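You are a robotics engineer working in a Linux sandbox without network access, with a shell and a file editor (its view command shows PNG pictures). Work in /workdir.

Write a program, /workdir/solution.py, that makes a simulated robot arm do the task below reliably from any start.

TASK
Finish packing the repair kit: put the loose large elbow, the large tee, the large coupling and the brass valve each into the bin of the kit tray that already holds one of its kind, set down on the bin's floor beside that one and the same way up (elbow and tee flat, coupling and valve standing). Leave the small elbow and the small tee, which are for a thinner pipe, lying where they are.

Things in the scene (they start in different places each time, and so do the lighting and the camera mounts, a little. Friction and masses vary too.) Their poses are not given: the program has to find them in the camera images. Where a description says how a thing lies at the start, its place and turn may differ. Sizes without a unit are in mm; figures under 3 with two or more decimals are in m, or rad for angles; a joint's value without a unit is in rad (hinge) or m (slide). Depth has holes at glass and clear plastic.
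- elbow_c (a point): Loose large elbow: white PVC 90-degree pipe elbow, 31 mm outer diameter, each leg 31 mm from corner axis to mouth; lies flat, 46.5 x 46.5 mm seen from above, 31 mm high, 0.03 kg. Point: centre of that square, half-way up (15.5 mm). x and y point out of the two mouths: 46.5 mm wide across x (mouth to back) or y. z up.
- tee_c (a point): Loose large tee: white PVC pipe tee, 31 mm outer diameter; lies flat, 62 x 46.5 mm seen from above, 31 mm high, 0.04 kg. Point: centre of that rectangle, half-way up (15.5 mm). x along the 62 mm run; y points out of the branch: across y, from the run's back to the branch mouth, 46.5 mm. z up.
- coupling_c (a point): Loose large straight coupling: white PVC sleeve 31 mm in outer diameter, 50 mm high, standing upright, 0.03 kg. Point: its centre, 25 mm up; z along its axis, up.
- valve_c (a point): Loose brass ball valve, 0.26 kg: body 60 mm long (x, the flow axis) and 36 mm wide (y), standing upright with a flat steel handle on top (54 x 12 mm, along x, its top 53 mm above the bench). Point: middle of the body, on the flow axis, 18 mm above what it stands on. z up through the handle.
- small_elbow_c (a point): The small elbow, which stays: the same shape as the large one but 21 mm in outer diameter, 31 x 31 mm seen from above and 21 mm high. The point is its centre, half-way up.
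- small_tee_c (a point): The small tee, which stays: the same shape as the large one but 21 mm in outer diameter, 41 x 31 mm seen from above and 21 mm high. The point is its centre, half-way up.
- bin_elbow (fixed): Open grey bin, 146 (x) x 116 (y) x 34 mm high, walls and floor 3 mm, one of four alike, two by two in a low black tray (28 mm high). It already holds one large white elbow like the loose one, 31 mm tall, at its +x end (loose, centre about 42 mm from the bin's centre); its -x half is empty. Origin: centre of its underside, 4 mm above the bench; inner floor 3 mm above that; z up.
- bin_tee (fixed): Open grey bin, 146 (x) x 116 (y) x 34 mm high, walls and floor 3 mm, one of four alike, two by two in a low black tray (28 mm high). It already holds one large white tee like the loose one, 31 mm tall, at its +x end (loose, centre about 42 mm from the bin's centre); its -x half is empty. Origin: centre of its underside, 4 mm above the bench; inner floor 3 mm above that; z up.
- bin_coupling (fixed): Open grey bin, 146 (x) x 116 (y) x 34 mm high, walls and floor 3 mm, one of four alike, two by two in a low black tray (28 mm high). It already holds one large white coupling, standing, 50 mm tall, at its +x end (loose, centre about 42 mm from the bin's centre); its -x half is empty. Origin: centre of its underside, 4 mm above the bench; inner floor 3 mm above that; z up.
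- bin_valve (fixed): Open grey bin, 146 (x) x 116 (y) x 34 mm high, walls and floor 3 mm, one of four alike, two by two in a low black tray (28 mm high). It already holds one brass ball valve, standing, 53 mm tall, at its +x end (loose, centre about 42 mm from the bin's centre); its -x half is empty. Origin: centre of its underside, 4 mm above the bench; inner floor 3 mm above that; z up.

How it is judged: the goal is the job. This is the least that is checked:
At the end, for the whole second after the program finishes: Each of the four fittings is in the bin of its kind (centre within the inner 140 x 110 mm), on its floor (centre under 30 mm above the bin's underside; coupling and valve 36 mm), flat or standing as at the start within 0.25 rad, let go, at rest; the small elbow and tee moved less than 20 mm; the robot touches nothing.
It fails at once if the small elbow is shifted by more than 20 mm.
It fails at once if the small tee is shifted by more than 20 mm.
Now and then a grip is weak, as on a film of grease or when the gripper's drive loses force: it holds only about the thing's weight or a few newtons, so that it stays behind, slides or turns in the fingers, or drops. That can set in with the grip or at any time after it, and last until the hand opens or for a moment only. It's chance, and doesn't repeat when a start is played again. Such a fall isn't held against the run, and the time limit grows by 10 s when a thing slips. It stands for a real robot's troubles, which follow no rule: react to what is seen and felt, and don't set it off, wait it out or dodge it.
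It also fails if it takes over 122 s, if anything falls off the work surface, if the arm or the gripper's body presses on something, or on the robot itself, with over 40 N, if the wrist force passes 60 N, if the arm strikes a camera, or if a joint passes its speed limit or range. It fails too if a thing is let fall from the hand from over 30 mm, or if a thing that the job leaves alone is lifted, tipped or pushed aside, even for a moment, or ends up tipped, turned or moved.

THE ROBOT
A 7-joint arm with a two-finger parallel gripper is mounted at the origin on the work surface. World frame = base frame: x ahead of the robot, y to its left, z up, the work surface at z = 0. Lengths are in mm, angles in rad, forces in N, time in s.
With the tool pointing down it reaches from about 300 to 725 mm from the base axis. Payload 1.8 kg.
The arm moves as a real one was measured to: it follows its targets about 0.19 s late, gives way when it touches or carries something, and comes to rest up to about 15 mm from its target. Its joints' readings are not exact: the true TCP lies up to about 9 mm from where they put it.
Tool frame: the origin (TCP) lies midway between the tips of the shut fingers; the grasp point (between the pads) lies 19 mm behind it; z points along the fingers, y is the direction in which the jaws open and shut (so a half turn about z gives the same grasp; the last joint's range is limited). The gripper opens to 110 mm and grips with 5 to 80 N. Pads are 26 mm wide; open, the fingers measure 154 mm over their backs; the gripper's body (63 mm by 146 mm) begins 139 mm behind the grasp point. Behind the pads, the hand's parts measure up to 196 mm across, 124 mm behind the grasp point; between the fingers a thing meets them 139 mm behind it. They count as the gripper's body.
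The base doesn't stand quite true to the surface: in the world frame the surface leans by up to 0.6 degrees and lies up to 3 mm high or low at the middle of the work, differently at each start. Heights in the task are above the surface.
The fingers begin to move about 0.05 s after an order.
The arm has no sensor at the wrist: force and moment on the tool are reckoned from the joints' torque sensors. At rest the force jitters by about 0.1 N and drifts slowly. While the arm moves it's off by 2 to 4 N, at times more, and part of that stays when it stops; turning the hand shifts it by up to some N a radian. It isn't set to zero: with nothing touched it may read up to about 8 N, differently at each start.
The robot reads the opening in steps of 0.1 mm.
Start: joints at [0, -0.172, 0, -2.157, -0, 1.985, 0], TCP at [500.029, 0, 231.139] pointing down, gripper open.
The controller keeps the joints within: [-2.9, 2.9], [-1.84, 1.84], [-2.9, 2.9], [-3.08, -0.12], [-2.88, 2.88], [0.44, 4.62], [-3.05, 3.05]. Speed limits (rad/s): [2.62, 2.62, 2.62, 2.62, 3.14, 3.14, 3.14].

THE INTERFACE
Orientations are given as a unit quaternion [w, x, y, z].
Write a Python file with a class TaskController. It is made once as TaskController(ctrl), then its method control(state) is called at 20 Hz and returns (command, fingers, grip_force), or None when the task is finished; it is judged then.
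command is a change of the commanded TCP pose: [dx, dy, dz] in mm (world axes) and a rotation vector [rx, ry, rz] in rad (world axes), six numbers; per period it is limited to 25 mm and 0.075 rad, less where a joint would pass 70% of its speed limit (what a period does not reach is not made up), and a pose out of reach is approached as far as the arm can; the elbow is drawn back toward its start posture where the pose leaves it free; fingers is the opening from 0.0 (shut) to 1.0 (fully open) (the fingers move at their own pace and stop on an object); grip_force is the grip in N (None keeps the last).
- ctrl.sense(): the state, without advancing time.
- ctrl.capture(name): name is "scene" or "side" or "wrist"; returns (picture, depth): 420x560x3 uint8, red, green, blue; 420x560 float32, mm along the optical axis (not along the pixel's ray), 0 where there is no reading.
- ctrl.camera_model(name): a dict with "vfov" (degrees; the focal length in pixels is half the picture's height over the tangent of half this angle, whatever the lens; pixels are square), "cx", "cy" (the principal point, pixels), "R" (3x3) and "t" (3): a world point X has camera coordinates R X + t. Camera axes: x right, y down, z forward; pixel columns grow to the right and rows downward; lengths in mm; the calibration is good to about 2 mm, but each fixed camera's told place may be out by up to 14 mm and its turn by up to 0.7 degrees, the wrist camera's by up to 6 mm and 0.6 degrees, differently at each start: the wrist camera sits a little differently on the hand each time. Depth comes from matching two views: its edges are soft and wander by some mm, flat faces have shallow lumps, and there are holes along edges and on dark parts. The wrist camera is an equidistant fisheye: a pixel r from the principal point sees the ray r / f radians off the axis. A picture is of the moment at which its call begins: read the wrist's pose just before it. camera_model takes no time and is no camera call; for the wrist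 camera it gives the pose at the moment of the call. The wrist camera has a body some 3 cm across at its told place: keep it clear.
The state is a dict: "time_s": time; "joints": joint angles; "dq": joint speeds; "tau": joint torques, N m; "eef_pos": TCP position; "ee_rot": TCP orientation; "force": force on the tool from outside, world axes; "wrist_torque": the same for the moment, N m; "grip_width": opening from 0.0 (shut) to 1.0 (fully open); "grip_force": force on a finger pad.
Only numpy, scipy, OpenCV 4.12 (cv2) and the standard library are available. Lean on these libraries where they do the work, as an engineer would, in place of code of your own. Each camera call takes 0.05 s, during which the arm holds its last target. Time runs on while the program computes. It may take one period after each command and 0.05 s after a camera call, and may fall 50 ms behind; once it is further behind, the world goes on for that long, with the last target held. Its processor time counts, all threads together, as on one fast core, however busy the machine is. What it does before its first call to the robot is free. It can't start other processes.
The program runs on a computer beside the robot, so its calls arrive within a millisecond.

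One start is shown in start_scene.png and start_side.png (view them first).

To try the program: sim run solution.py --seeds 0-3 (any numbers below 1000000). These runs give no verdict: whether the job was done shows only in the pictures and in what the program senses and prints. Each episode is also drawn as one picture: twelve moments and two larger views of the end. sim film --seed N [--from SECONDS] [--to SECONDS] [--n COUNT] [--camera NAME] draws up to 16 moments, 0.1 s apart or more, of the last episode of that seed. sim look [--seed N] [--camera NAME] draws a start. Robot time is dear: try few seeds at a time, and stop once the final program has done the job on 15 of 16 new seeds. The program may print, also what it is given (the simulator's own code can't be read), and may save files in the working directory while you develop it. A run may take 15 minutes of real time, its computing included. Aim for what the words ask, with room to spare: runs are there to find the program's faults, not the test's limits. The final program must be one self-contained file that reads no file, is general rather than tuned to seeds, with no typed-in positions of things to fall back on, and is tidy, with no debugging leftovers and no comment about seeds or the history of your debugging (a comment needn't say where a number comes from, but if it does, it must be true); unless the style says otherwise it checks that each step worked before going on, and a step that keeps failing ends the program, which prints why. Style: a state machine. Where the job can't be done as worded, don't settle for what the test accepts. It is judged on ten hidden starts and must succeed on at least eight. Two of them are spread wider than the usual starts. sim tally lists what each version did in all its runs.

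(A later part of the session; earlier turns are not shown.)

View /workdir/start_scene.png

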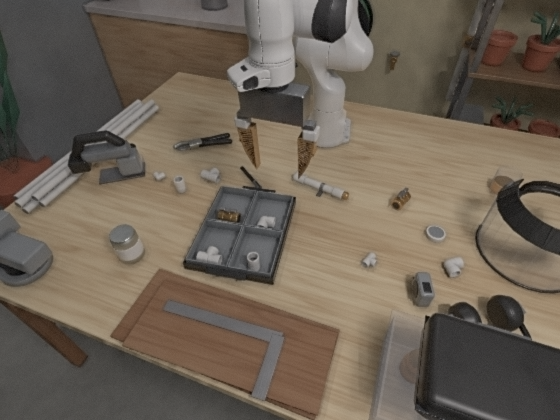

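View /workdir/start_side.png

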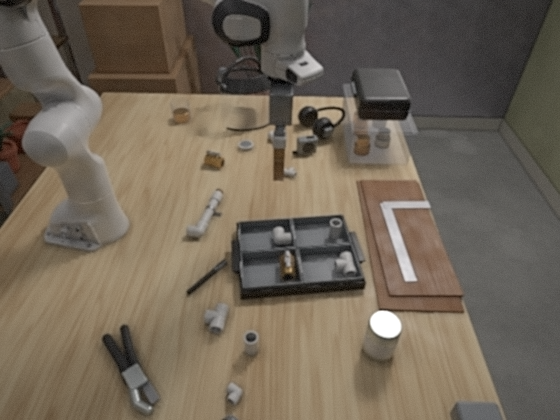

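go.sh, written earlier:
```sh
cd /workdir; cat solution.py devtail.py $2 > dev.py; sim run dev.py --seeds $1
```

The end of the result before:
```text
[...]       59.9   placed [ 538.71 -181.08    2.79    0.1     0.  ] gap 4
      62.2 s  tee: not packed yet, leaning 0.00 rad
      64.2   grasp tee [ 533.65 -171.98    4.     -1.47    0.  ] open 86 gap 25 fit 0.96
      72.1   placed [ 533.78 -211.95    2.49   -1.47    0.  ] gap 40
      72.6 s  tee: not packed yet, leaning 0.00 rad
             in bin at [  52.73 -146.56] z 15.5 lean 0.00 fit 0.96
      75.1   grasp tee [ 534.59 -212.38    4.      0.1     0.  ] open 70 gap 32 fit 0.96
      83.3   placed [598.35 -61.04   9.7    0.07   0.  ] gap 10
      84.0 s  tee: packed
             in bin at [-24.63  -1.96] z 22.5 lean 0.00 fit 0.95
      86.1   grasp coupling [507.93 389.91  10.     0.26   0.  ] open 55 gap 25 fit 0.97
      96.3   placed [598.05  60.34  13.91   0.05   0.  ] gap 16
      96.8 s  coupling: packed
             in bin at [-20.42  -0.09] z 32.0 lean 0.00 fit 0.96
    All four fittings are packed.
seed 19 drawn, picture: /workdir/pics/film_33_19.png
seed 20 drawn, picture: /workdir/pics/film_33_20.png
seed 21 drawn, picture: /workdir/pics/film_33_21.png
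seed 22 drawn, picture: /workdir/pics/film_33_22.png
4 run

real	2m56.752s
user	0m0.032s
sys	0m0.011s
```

```bash
cd /workdir && wc solution.py && sed -n 1,620p solution.py
```

```bash
cd /workdir && sed -n 620,1300p solution.py
```

```bash
cd /workdir && sim tally; cat go.sh; cat devtail.py
```

```text
 1322  7815 67750 solution.py
"""Finish packing the repair kit: put each loose large fitting into the bin that holds its twin.

All seeing is done with the wrist camera. Its mount is calibrated on the fingers, every view is
levelled on the bench, and the tray and the fittings are found by fitting their shapes to the depth.
TaskController is a state machine:

    survey -> select -> approach -> grasp -> carry -> aim -> set_down -> inspect -> select ... -> review

A fitting that slips goes through set_aside, one that gets away through search; both lead back to
approach, which also rights a fitting that has fallen over. Units are mm, rad, N and s.
"""
from collections import Counter, deque, namedtuple

import cv2
import numpy as np
from scipy.optimize import least_squares
from scipy.spatial.transform import Rotation

cv2.setNumThreads(1)

KINDS = ("coupling", "elbow", "tee", "valve")

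# Tray; heights are above the bench.
BIN_PITCH = np.array([148.0, 118.0])
BIN_INNER = np.array([70.0, 55.0])      # half sizes
BIN_FLOOR, BIN_RIM = 7.0, 38.0

# Arm: modified Denavit-Hartenberg (a, d, twist) of each link.
LINKS = ((0, 333, 0), (0, 0, -np.pi / 2), (0, 316, np.pi / 2), (82.5, 0, np.pi / 2),
         (-82.5, 384, -np.pi / 2), (0, 0, np.pi / 2), (88, 0, np.pi / 2))
WRIST_TO_FLANGE, WRIST_TO_TCP = 107.0, 348.3

# Hand.
MAX_OPENING = 110.0
PAD_HALF_WIDTH = 13.0
TOOL_DOWN = np.diag([1.0, -1.0, -1.0])
FINGER_FRONT_X, FINGER_ROOT_Z = 11.8, -123.4    # faces the wrist camera sees, in the tool frame
FINGER_TAPER = ((0.0, 40.0, 80.0, 143.0), (5.0, 22.0, 34.0, 43.0))   # behind the tip -> thickness

# Motion.
PERIOD = 0.05
TRAVEL_SPEED, CARRY_SPEED, TURN_SPEED = 380.0, 220.0, 1.1
SURVEY_HEIGHT, HOVER_HEIGHT = 290.0, 95.0
SURVEY_POSITIONS = ((350, -290), (350, 290), (470, 360), (520, 0), (470, -360), (250, -330), (360, 0), (250, 330))
LIFT, CARRY_CLEARANCE = 22.0, 20.0
TIP_CLEARANCE = 4.0         # fingertips above the bench when gripping
RELEASE_PLAY = 7.0          # each finger's retreat on letting go
GRIP_FORCE = 35.0
SQUEEZE = 14.0              # the fingers are sent only this far past contact, so they never snap shut
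WIDE_GRIP = 55.0            # beyond this the fingers have no room to open in a bin
MAX_PITCH = 1.0
UPRIGHT = 0.3               # a fitting leaning less than this rights itself when set down
MAX_ATTEMPTS = 6

SURE_FIT, GOOD_FIT, FAIR_FIT = 0.84, 0.7, 0.6       # scores of a shape's fit to the depth

Grasp = namedtuple("Grasp", "pose width opening gap score")
Placing = namedtuple("Placing", "pose floor gap score")


class Failure(Exception):
    """The job cannot go on."""


def rot_z(angle):
    return Rotation.from_rotvec([0.0, 0.0, angle]).as_matrix()


def wrap(angle, period=2 * np.pi):
    return (angle + period / 2) % period - period / 2


def azimuth(vector):
    return np.arctan2(vector[1], vector[0])


def disc(radius):
    return cv2.getStructuringElement(cv2.MORPH_ELLIPSE, (2 * round(radius) + 1,) * 2)


def best_scored(candidates):
    return max(candidates, key=lambda candidate: candidate.score)


def tool_rotation(state):
    return Rotation.from_quat(state["ee_rot"], scalar_first=True).as_matrix()


def thin_out(points, count):
    return points[np.linspace(0, len(points) - 1, min(count, len(points))).astype(int)]


# ---------------------------------------------------------------------------------------- shapes

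def cylinder(q, axis, centre, radius, half_length):
    """Signed distance of points q to a solid cylinder along a coordinate axis."""
    d = q - centre
    across = np.linalg.norm(np.delete(d, axis, -1), axis=-1) - radius
    along = np.abs(d[..., axis]) - half_length
    return np.hypot(np.maximum(across, 0), np.maximum(along, 0)) + np.minimum(np.maximum(across, along), 0)


def box(q, centre, half):
    d = np.abs(q - centre) - half
    return np.linalg.norm(np.maximum(d, 0), axis=-1) + np.minimum(d.max(-1), 0)


def socket(q, axis, centre, r):
    """Signed distance to the hollow behind a pipe mouth of outer radius r."""
    return cylinder(q, axis, centre, 0.62 * r, r)


def elbow_distance(q, r):
    solid = np.minimum.reduce([cylinder(q, 0, (r / 2, -r / 2, 0), r, r),
                               cylinder(q, 1, (-r / 2, r / 2, 0), r, r),
                               np.linalg.norm(q - (-r / 2, -r / 2, 0), axis=-1) - r])
    return np.maximum.reduce([solid, -socket(q, 0, (1.5 * r, -r / 2, 0), r), -socket(q, 1, (-r / 2, 1.5 * r, 0), r)])


def tee_distance(q, r):
    solid = np.minimum(cylinder(q, 0, (0, -r / 2, 0), r, 2 * r), cylinder(q, 1, (0, r / 2, 0), r, r))
    return np.maximum.reduce([solid, -socket(q, 1, (0, 1.5 * r, 0), r),
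                              *(-socket(q, 0, (end * r, -r / 2, 0), r) for end in (-2, 2))])


def coupling_distance(q):
    """A sleeve with a stop in the middle; its thin rims read a little short in the depth picture."""
    bore = cylinder(np.abs(q), 2, (0, 0, 35), 10.0, 29.5)
    return np.maximum(cylinder(q, 2, (0, 0, 0), 15.5, 22.5), -bore)


def valve_distance(q):
    return np.minimum.reduce([cylinder(q, 0, (0, 0, 0), 18.0, 30.0),
                              cylinder(q, 2, (0, 0, 22), 7.0, 10.0),
                              box(q, (0, 0, 31), (27, 6, 4))])


class Shape:
    """A fitting's solid as a signed distance grid, in the frame the task gives it."""
    STEP, CELLS = 1.5, 69

    def __init__(self, distance, rest_height, grips=()):
        self.rest_height = rest_height      # of the origin, the right way up
        self.grips = grips                  # (jaw axis, width between the jaws)
        self.half = self.STEP * (self.CELLS - 1) / 2
        axis = np.linspace(-self.half, self.half, self.CELLS)
        q = np.stack(np.meshgrid(axis, axis, axis, indexing="ij"), -1)
        sdf = distance(q)
        table = np.stack([sdf, *np.gradient(sdf, self.STEP)], -1)
        self.table = table.reshape(-1, 4).astype(np.float32)
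        shuffle = np.random.default_rng(0).permutation
        self.skin = shuffle(q[np.abs(sdf) < 0.5])[:800]
        self.core = shuffle(q[np.abs(sdf + 3.0) < 0.7])[:250]

    def distance(self, q):
        """Signed distance and its gradient at points given in the shape's frame."""
        cell = np.clip(np.rint((q + self.half) / self.STEP), 0, self.CELLS - 1)
        i = cell.astype(np.int32)
        row = self.table[(i[..., 0] * self.CELLS + i[..., 1]) * self.CELLS + i[..., 2]]
        rest = q - (cell * self.STEP - self.half)
        return row[..., 0] + np.einsum("...i,...i", row[..., 1:], rest), row[..., 1:]

    def align(self, points, rotations, centres, free, rounds=12):
        """Robust Gauss-Newton fit to the points from many start poses at once.

        `free` tells which of the three shifts and three turns may change. Returns the poses and
        the share of the points that each explains.
        """
        free = np.asarray(free, float)
        damping = np.diag([1.0, 1.0, 1.0, 150.0, 150.0, 150.0]) * 0.004 * len(points)
        for scale in np.geomspace(9.0, 2.5, rounds):
            arms = points - centres[:, None]
            residual, gradient = self.distance(arms @ rotations)
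            normal = gradient @ rotations.transpose(0, 2, 1)
            jacobian = np.concatenate([normal, np.cross(arms, normal)], -1) * free
            weighted = (jacobian / (1 + (residual[..., None] / scale) ** 2) ** 2).transpose(0, 2, 1)
            step = np.linalg.solve(weighted @ jacobian + damping, weighted @ residual[..., None])[..., 0]
            centres = centres + step[:, :3]
            rotations = Rotation.from_rotvec(step[:, 3:]).as_matrix() @ rotations
        residual = self.distance((points - centres[:, None]) @ rotations)[0]
        return rotations, centres, np.exp(-0.5 * (residual / 3.0) ** 2).mean(1)


SHAPES = {
    "elbow": Shape(lambda q: elbow_distance(q, 15.3), 15.5, ((0, 46.5), (1, 46.5))),
    "tee": Shape(lambda q: tee_distance(q, 15.3), 15.5, ((1, 46.5), (0, 62.0))),
    "coupling": Shape(coupling_distance, 25.0),
    "valve": Shape(valve_distance, 18.0, ((1, 36.0), (0, 60.0))),
    "small elbow": Shape(lambda q: elbow_distance(q, 10.4), 10.5),
    "small tee": Shape(lambda q: tee_distance(q, 10.4), 10.5),
}
UPRIGHT_STARTS = np.array([rot_z(a) for a in np.arange(8) * np.pi / 4])
NUDGES = np.array([(x, y, 0.0) for x in (0.0, -6.0, 6.0) for y in (0.0, -6.0, 6.0)])
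ANY_STARTS = Rotation.create_group("I").as_matrix()


class Part(namedtuple("Part", "kind rotation centre score")):
    """A fitting's pose; the third coordinate of its centre is the height above the bench."""

    @property
    def shape(self):
        return SHAPES[self.kind]

    @property
    def up(self):
        """The axis that must point up. Only the valve differs when turned over."""
        axis = self.rotation[:, 2]
        return axis if self.kind == "valve" or axis[2] >= 0 else -axis

    @property
    def lean(self):
        return np.arccos(np.clip(self.up[2], -1, 1))

    def moved(self, yaw, shift):
        """This pose turned about the origin and then shifted over the bench."""
        return self._replace(rotation=rot_z(yaw) @ self.rotation, centre=rot_z(yaw) @ self.centre + (*shift, 0))

    def skin(self):
        return self.shape.skin @ self.rotation.T + self.centre

    def distance(self, points):
        return self.shape.distance((points - self.centre) @ self.rotation)[0]


class Tray(namedtuple("Tray", "centre yaw")):
    """The four bins; a bin is named by the signs of its centre in the tray's frame."""

    def to_local(self, xy):
        return (xy - self.centre) @ rot_z(self.yaw)[:2, :2]

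    def to_world(self, xy):
        return xy @ rot_z(self.yaw)[:2, :2].T + self.centre

    def covers(self, xy, margin=0.0):
        return (np.abs(self.to_local(xy)) < BIN_PITCH + margin).all(-1)

    def bin_of(self, xy):
        return tuple(np.where(self.to_local(xy) > 0, 1, -1).tolist()) if self.covers(xy) else None

    def bin_centre(self, name):
        return np.array(name) * BIN_PITCH / 2

    def wall_gap(self, xy):
        """Distance from the nearest bin wall's inner face, negative in and beyond the walls."""
        return (BIN_INNER - np.abs(np.abs(self.to_local(xy)) - BIN_PITCH / 2)).min(-1)

    def rim_points(self):
        along, one = np.linspace(-1, 1, 71), np.ones(71)
        edge = np.concatenate([np.column_stack(pair) for side in (-1.0, 1.0) for pair in
                               ((along, side * one), (side * one, along))]) * (BIN_INNER + 1)
        xy = np.concatenate([edge + self.bin_centre((i, j)) for i in (-1, 1) for j in (-1, 1)])
        return np.column_stack([self.to_world(xy), np.full(len(xy), BIN_RIM)])


# ---------------------------------------------------------------------------------------- seeing

class WristCamera:
    """Takes pictures and turns them into points in the tool frame."""

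    def __init__(self, ctrl):
        self.ctrl = ctrl
        model = ctrl.camera_model("wrist")
        self.focal = 210.0 / np.tan(np.radians(model["vfov"]) / 2)
        self.principal = np.array([model["cx"], model["cy"]])
        angles = (np.stack(np.meshgrid(np.arange(560), np.arange(420)), -1) - self.principal) / self.focal
        off_axis = np.maximum(np.linalg.norm(angles, axis=-1, keepdims=True), 1e-9)
        rays = np.concatenate([angles * np.sin(off_axis) / off_axis, np.cos(off_axis)], -1)
        state = ctrl.sense()
        tool = tool_rotation(state)
        self.rotation = tool.T @ np.asarray(model["R"]).T
        self.position = tool.T @ (-np.asarray(model["R"]).T @ model["t"] - state["eef_pos"])
        self.range_per_depth = (1 / rays[..., 2]).astype(np.float32)
        self.rays = (rays @ self.rotation.T).astype(np.float32)

    def grab(self):
        state = self.ctrl.sense()
        picture, depth = self.ctrl.capture("wrist")
        ranges = cv2.medianBlur(depth, 3) * self.range_per_depth
        return state, picture, ranges, self.rays * ranges[..., None] + self.position.astype(np.float32)

    def calibrate(self):
        """Correct the camera's told place so that the open fingers appear where they are."""
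        state, _, ranges, points = self.grab()
        x, y, z = points[ranges > 0].T
        errors = []
        for side in (-1, 1):
            outward = side * y - state["grip_width"] * MAX_OPENING / 2
            pad = (np.abs(z + 45) < 15) & (np.abs(outward) < 10) & (np.abs(x + 2) < 5)
            if pad.sum() < 20:
                return False
            inner = np.median(outward[pad])
            front = (np.abs(z + 45) < 15) & (np.abs(outward - inner - 8) < 4) & (np.abs(x - FINGER_FRONT_X) < 11)
            if front.sum() < 20:
                return False
            front_x = np.median(x[front])
            root = (np.abs(z - FINGER_ROOT_Z) < 12) & (np.abs(outward - inner - 6) < 3) & (np.abs(x - front_x + 7) < 4)
            if root.sum() < 20:
                return False
            errors.append([front_x - FINGER_FRONT_X, side * inner, np.median(z[root]) - FINGER_ROOT_Z])
        self.position = self.position - np.mean(errors, 0)
        return True

    def project(self, tool_points):
        """Row, column and range of points given in the tool frame."""
        q = (tool_points - self.position) @ self.rotation
        across = np.maximum(np.linalg.norm(q[..., :2], axis=-1), 1e-9)
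        pixel = q[..., :2] * (self.focal * np.arctan2(across, q[..., 2]) / across)[..., None] + self.principal
        pixel = np.clip(np.rint(pixel), 0, (559, 419)).astype(int)
        return pixel[..., 1], pixel[..., 0], np.linalg.norm(q, axis=-1)


class View:
    """One wrist picture as points (x, y, height above the bench), levelled about the TCP."""

    def __init__(self, camera, tray=None, held=None):
        self.camera = camera
        state, picture, self.ranges, self.tool_points = camera.grab()
        self.opening = state["grip_width"] * MAX_OPENING
        self.hsv = cv2.cvtColor(picture, cv2.COLOR_RGB2HSV)
        seen = self.ranges > 0
        x, y, z = cv2.split(self.tool_points)
        hand = seen & (z < 8) & (np.abs(y) < 105) & ((np.abs(x) < 22) | (self.ranges < 130))
        if held:
            hand |= seen & (z < 55) & (np.abs(x - held.centre[0]) < 48) & (np.abs(y - held.centre[1]) < 38)
        self.hidden = cv2.dilate(hand.astype(np.uint8), np.ones((13, 13), np.uint8)) > 0
        # Stereo depth smears across edges; those pixels slope steeply away from the camera.
        slope = cv2.magnitude(cv2.Sobel(self.ranges, cv2.CV_32F, 1, 0), cv2.Sobel(self.ranges, cv2.CV_32F, 0, 1))
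        self.firm = seen & (slope * (camera.focal / 8) < 3.0 * self.ranges)
        self.valid = self.firm & ~self.hidden
        self._level(state)
        self.tray = tray and self.refit_tray(tray)

    def _level(self, state):
        tcp, tool = np.asarray(state["eef_pos"], float), tool_rotation(state)
        sparse = np.s_[::6, ::6]
        wood = self.valid[sparse] & (self.hsv[sparse][..., 1] > 40)
        offsets = self.tool_points[sparse][wood] @ tool.T
        near = (np.abs(offsets[:, 2] + tcp[2]) < 30) & (np.linalg.norm(offsets[:, :2], axis=1) < 450)
< truncated lines 340-360 >
...lf):
        """Match the grid of bin walls against everything of their height."""
        step, cells = 5.0, 180
        origin = self.tcp[:2] + (80.0, 0.0) - step * cells / 2
        index = ((self._rim_like() - origin) / step).astype(int)
        index = index[((index >= 0) & (index < cells)).all(1)]
        walls = np.zeros((cells, cells), np.float32)
        walls[index[:, 0], index[:, 1]] = 1
        walls = cv2.GaussianBlur(walls, (0, 0), 1.0)
        best_score, best = 0.0, None
        for yaw in np.radians(np.arange(-90, 90, 3)):
            template = np.zeros((81, 81), np.float32)
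            rim = np.rint(Tray(np.zeros(2), yaw).rim_points()[:, :2] / step).astype(int) + 40
            template[rim[:, 0], rim[:, 1]] = 1
            _, score, _, (column, row) = cv2.minMaxLoc(cv2.matchTemplate(walls, template, cv2.TM_CCOEFF_NORMED))
            if score > best_score:
                best_score, best = score, Tray(origin + step * (np.array([row, column]) + 40.5), yaw)
        self.tray = self.refit_tray(best) if best_score > 0.4 else None
        return self.tray

    def refit_tray(self, tray):
        """The tray as this view shows it; the given pose where too little of it is seen."""
        xy = self._rim_like()
        xy = thin_out(xy[tray.covers(xy, 10.0) & (tray.wall_gap(xy) < 8.0)], 700)
        if len(xy) < 200:
            return tray

        def residuals(change):
            local = np.abs(Tray(tray.centre + change[:2], tray.yaw + change[2] / 150).to_local(xy))
            to_wall = np.minimum(local, np.abs(local - (BIN_PITCH - 2.5))).min(1)
            return np.concatenate([to_wall, 0.3 * change])

        change = least_squares(residuals, np.zeros(3), loss="soft_l1", f_scale=2.0, max_nfev=15).x
        return Tray(tray.centre + change[:2], tray.yaw + change[2] / 150)

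    def support_height(self, xy):
        return BIN_FLOOR if self.tray and self.tray.covers(xy) else 0.0

    def seen_through(self, shape, rotations, centres):
        """For each pose, the share of the solid through which the camera sees something farther."""
        core = shape.core @ rotations.transpose(0, 2, 1) + centres[:, None]
        rows, columns, ranges = self.camera.project((core - self.tcp) @ self.tool)
        return (self.ranges[rows, columns] > ranges + 4.0).mean(1)

    def shows(self, part):
        """Whether nearly all of the fitting is inside the picture and clear of the hand."""
        rows, columns, _ = self.camera.project((part.skin() - self.tcp) @ self.tool)
        return (self.hidden[rows, columns] | (rows % 419 == 0) | (columns % 559 == 0)).mean() < 0.2

    def blobs(self, brass_wanted, near, radius, whole=False):
        """Points of each raised patch of brass, or else of PVC; with `whole`, only those in full view."""
        x, y, height = cv2.split(self.points)
        raised = (self.ranges > 0) & ~self.hidden & (height > 11) & (height < 105)
        raised &= (x - near[0]) ** 2 + (y - near[1]) ** 2 < (radius + 140) ** 2
        if self.tray:
            points = self.points[raised]
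            wall = (self.tray.wall_gap(points[:, :2]) < 3.0) & (points[:, 2] < BIN_RIM + 3)
            raised[raised] = ~(self.tray.covers(points[:, :2], 5.0) & (wall | (points[:, 2] < BIN_FLOOR + 9)))
        hue, saturation, value = cv2.split(self.hsv)
        speck = np.ones((3, 3), np.uint8)
        brass = raised & (saturation > 1.18 * self.bench_saturation) & (hue > 8) & (hue < 28)
        brass = cv2.morphologyEx(brass.astype(np.uint8), cv2.MORPH_OPEN, speck)
        if brass_wanted:        # with the steel handle beside the brass
            reach = 12 * self.camera.focal / (self.tcp[2] + 180)
            mask = raised & (cv2.dilate(brass, disc(reach)) > 0)
        else:
            pale = raised & (saturation < 1.2 * self.bench_saturation) & (value > 0.42 * self.bench_brightness)
            mask = raised & (cv2.morphologyEx(pale.astype(np.uint8), cv2.MORPH_CLOSE, disc(8)) > 0)     # with dark bores
        edge = cv2.dilate(self.hidden.astype(np.uint8), speck) > 0
        edge[[0, -1]] = edge[:, [0, -1]] = True
        mask = cv2.morphologyEx(mask.astype(np.uint8), cv2.MORPH_OPEN, speck)
        count, labels, stats, _ = cv2.connectedComponentsWithStats(mask)
        for label in range(1, count):
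            left, top, columns, rows, _ = stats[label]
            window = np.s_[top:top + rows, left:left + columns]
            inside = labels[window] == label
            points = self.points[window][inside & self.firm[window]].astype(float)
            if len(points) < 30 or (whole and edge[window][inside].sum() > 8):
                continue
            if brass_wanted:
                colour_fits = brass[window][inside].mean() > 0.15
            else:
                colour_fits = np.percentile(value[window][inside], 90) > 0.72 * self.bench_brightness
            if colour_fits and np.linalg.norm(points[:, :2] - near, axis=1).min() < radius:
                yield points

    def fit(self, kind, points, any_pose=False):
        """The pose in which a fitting of this kind explains the points best."""
        shape, points = SHAPES[kind], thin_out(points, 160)
        middle = points.mean(0)
        support = self.support_height(middle[:2])
        if any_pose:
            starts, free, height = ANY_STARTS, (1, 1, 1, 1, 1, 1), max(middle[2] - 13, support + 15)
        else:
            starts, free, height = UPRIGHT_STARTS, (1, 1, 0, 0, 0, 1), support + shape.rest_height
        centres = np.tile((middle[0], middle[1], height), (len(starts), 1))
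        for _ in range(2):      # the second round starts all around the best of the first
            rotations, centres, explained = shape.align(points, starts, centres, free, 16 if any_pose else 10)
            lowest = (rotations[:, 2] @ shape.skin.T).min(1) + centres[:, 2]
            scores = explained - 1.5 * self.seen_through(shape, rotations, centres)
            scores -= 0.03 * np.maximum(support - 2 - lowest, 0)
            best = scores.argmax()
            part = Part(kind, rotations[best], centres[best], scores[best])
            starts, centres = np.tile(part.rotation, (len(NUDGES), 1, 1)), part.centre + NUDGES
        return part

    def attached_share(self, part):
        """How much else adjoins the fitting, as a pipe adjoins the elbow of an assembly."""
        points = self.points[self.valid & (self.points[..., 2] > 16)]
        gaps = part.distance(points[np.linalg.norm(points - part.centre, axis=1) < 48])
        return ((gaps > 5) & (gaps < 12)).sum() / max((gaps < 3).sum(), 1)

    def upright_parts(self):
        """All fittings, the small ones too, that are in full view and the right way up."""
        parts = []
        for brass in (True, False):
            kinds = [kind for kind in SHAPES if (kind == "valve") == brass]
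            for points in self.blobs(brass, self.tcp[:2], 480, whole=True):
                if 20 < np.ptp(points[:, :2], axis=0).max() < 90:
                    part = best_scored(self.fit(kind, points) for kind in kinds)
                    if not self.tray.covers(part.centre[:2]):
                        part = part._replace(score=part.score - self.attached_share(part))
                    parts.append(part)
        return [part for part in parts if part.score > GOOD_FIT and not any(
            other.score > part.score and np.linalg.norm(other.centre - part.centre) < 25 for other in parts)]

    def held_part(self, expected):
        """The fitting between the fingers in the tool frame, or None if it is not there."""
        x, y, z = cv2.split(self.tool_points)
        between = self.firm & (np.abs(y) < self.opening / 2 - 3) & (np.abs(x - expected.centre[0]) < 45)
        between &= (z > -75) & (z < 40) & (self.points[..., 2] > 12)
        if between.sum() < 60:
            return None
        shape, points = expected.shape, thin_out(self.tool_points[between].astype(float), 200)
        turns = Rotation.from_rotvec(np.outer(np.linspace(-1.5, 1.5, 7), (0, 1, 0))).as_matrix()
        starts = np.concatenate([turns @ expected.rotation] * 2)
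        centres = expected.centre + np.repeat([(0, 0, 0), (0, 0, 14)], len(turns), 0)
        slid = shape.align(points, expected.rotation[None], expected.centre[None], (1, 1, 1, 0, 0, 0))
        turned = shape.align(points, starts, centres, (1, 1, 1, 0, 1, 0))
        rotations, centres, explained = (np.concatenate(pair) for pair in zip(slid, turned))
        scores = explained - 1.5 * self.seen_through(shape, self.tool @ rotations, centres @ self.tool.T + self.tcp)
        scores[1:] -= 0.1       # believe in a turn only on clear evidence
        best = scores.argmax()
        return Part(expected.kind, rotations[best], centres[best], scores[best]) if scores[best] > 0.4 else None


class HeightMap:
    """What stands on the bench, as the highest point seen in each cell."""
    STEP, ORIGIN, SIZE = 2.0, np.array([-100.0, -800.0]), (550, 800)

    def __init__(self, heights=None):
        self.heights = np.zeros(self.SIZE, np.float32) if heights is None else heights.copy()
        self.seen = np.zeros(self.SIZE, bool)

    def cells(self, xy):
        index = np.clip(((xy - self.ORIGIN) / self.STEP).astype(int), 0, np.array(self.SIZE) - 1)
        return index[..., 0], index[..., 1]

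    def at(self, xy):
        return self.heights[self.cells(xy)]

    def add_view(self, view):
        points = view.points[view.valid]
        in_range = np.linalg.norm(points[:, :2] - view.tcp[:2], axis=1) < 420
        points = points[in_range & (np.linalg.norm(points[:, :2], axis=1) > 170) & (points[:, 2] > -10)]
        fresh = np.full(self.SIZE, -1, np.float32)
        np.maximum.at(fresh, self.cells(points[:, :2]), np.maximum(points[:, 2], 0))
        fresh = np.where(fresh < 0, cv2.dilate(fresh, np.ones((3, 3), np.uint8)), fresh)
        overhang = self.heights > np.maximum(fresh, 105)        # the bench may be seen beneath tall things
        self.heights = np.where((fresh < 0) | overhang, self.heights, fresh)
        self.seen |= fresh >= 0

    def footprint(self, xy, margin=0.0):
        """The cells within the margin of the points' convex hull."""
        mask = np.zeros(self.SIZE, np.uint8)
        cv2.fillConvexPoly(mask, cv2.convexHull(np.column_stack(self.cells(xy)[::-1]).astype(np.int32)), 1)
        return cv2.dilate(mask, disc(margin / self.STEP)) > 0

    def erase(self, part, margin):
        self.heights[self.footprint(part.skin()[:, :2], margin)] = 0

    def draw(self, points):
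        np.maximum.at(self.heights, self.cells(points[:, :2]), points[:, 2])

    def redraw_tray(self, view, contents):
        """Draw the tray as one view shows it: views from different places differ by some mm."""
        rim = view.tray.rim_points()
        self.heights[self.footprint(rim[:, :2])] = BIN_FLOOR
        points = view.points[view.valid & (view.points[..., 2] > BIN_FLOOR + 8)]
        points = points[view.tray.covers(points[:, :2]) & (np.linalg.norm(points[:, :2] - view.tcp[:2], axis=1) < 130)]
        self.draw(points[(view.tray.wall_gap(points[:, :2]) > 7) | (points[:, 2] > BIN_RIM + 4)])
        self.draw(np.concatenate([rim, *(part.skin() for part in contents)]))

    def grown(self, radius):
        """A copy in which everything is wider by the radius."""
        coarse = self.heights.reshape(self.SIZE[0] // 2, 2, self.SIZE[1] // 2, 2).max((1, 3))
        return HeightMap(cv2.dilate(coarse, disc(radius / self.STEP / 2)).repeat(2, 0).repeat(2, 1))

    def clearance(self, bodies, floor):
        """For each set of points, the least sideways gap to what stands as high or higher.

        This is also the gap kept while coming straight down. Things up to `floor` don't count.
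        """
        levels = floor + np.array([4.5, 9, 14, 19, 24, 29, 35, 42, 50, 60, 75, 95, 120, 150, 190])
        rows, columns = self.cells(bodies[..., :2])
        top, left = max(rows.min() - 20, 0), max(columns.min() - 20, 0)
        window = self.heights[top:rows.max() + 21, left:columns.max() + 21]
        gaps = np.array([cv2.distanceTransform((window < level).astype(np.uint8), cv2.DIST_L2, 5) for level in levels])
        level = np.clip(np.searchsorted(levels, bodies[..., 2] - 1.0) - 1, 0, None)
        return np.minimum(gaps[level, rows - top, columns - left].min(-1), 20) * self.STEP


# ---------------------------------------------------------------------------------------- moving

def jacobians(joints):
    """Jacobians of the flange and of the TCP, in m and rad."""
    frame, origins, axes = np.eye(4), [], []
    for angle, (a, d, twist) in zip(joints, LINKS):
        c, s, ct, st = np.cos(angle), np.sin(angle), np.cos(twist), np.sin(twist)
        frame = frame @ np.array([[c, -s, 0, a], [s * ct, c * ct, -st, -st * d], [s * st, c * st, ct, ct * d], [0, 0, 0, 1]])
        origins.append(frame[:3, 3])
        axes.append(frame[:3, 2])
    origins, axes = np.array(origins), np.array(axes)
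    return [np.vstack([np.cross(axes, origins[-1] + length * axes[-1] - origins).T / 1000, axes.T])
            for length in (WRIST_TO_FLANGE, WRIST_TO_TCP)]


class Arm:
    """Moves the hand through poses (x, y, z, yaw, pitch), with the jaws always level.

    The arm is soft and its joints stick, so the command is led by the amount that overcomes the
    friction, and what error remains is integrated away. Motions are generators of commands.
    """
    # Fitted to recorded motions of the arm.
    LAG = np.array([0.0, 0.05, 0.2, 0.3, 0.25, 0.15, 0.05])     # weights of the latest poses
    JOINT_STIFFNESS = np.diag([40.0, 30.0, 50.0, 25.0, 35.0, 25.0, 10.0])
    FLANGE_STIFFNESS = np.diag([400.0, 400.0, 400.0, 15.0, 15.0, 15.0])
    FRICTION = np.array([0.5, 1.05, 0.5, 0.85, 0.8, 0.8, 0.33])
    TRIM_GAIN = np.repeat([0.09, 0.035], 3)
    TRIM_LIMIT = np.repeat([6.0, 0.02], 3)                      # of the error that is integrated

    def __init__(self, state):
        self.state = state
        self.command = self.measured()
        self.pose = self.command[:5]
        self.recent = deque([self.command] * len(self.LAG), len(self.LAG))
        self.lead, self.trim = np.zeros(6), np.zeros(6)
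        self.forces = deque([state["force"]] * 3, 3)
        self.opening, self.grip_force = MAX_OPENING, GRIP_FORCE

    def update(self, state):
        periods = round((state["time_s"] - self.state["time_s"]) / PERIOD)
        self.recent.extendleft([self.recent[0]] * (periods - 1))
        self.forces.append(state["force"])
        self.state = state

    def measured(self):
        """Position, yaw, pitch and roll as the joints report them."""
        angles = Rotation.from_matrix(tool_rotation(self.state) @ TOOL_DOWN).as_euler("ZYX")
        position = np.asarray(self.state["eef_pos"], float)
        angles[0] = azimuth(position) + wrap(angles[0] - azimuth(position))
        return np.concatenate([position, angles])
```

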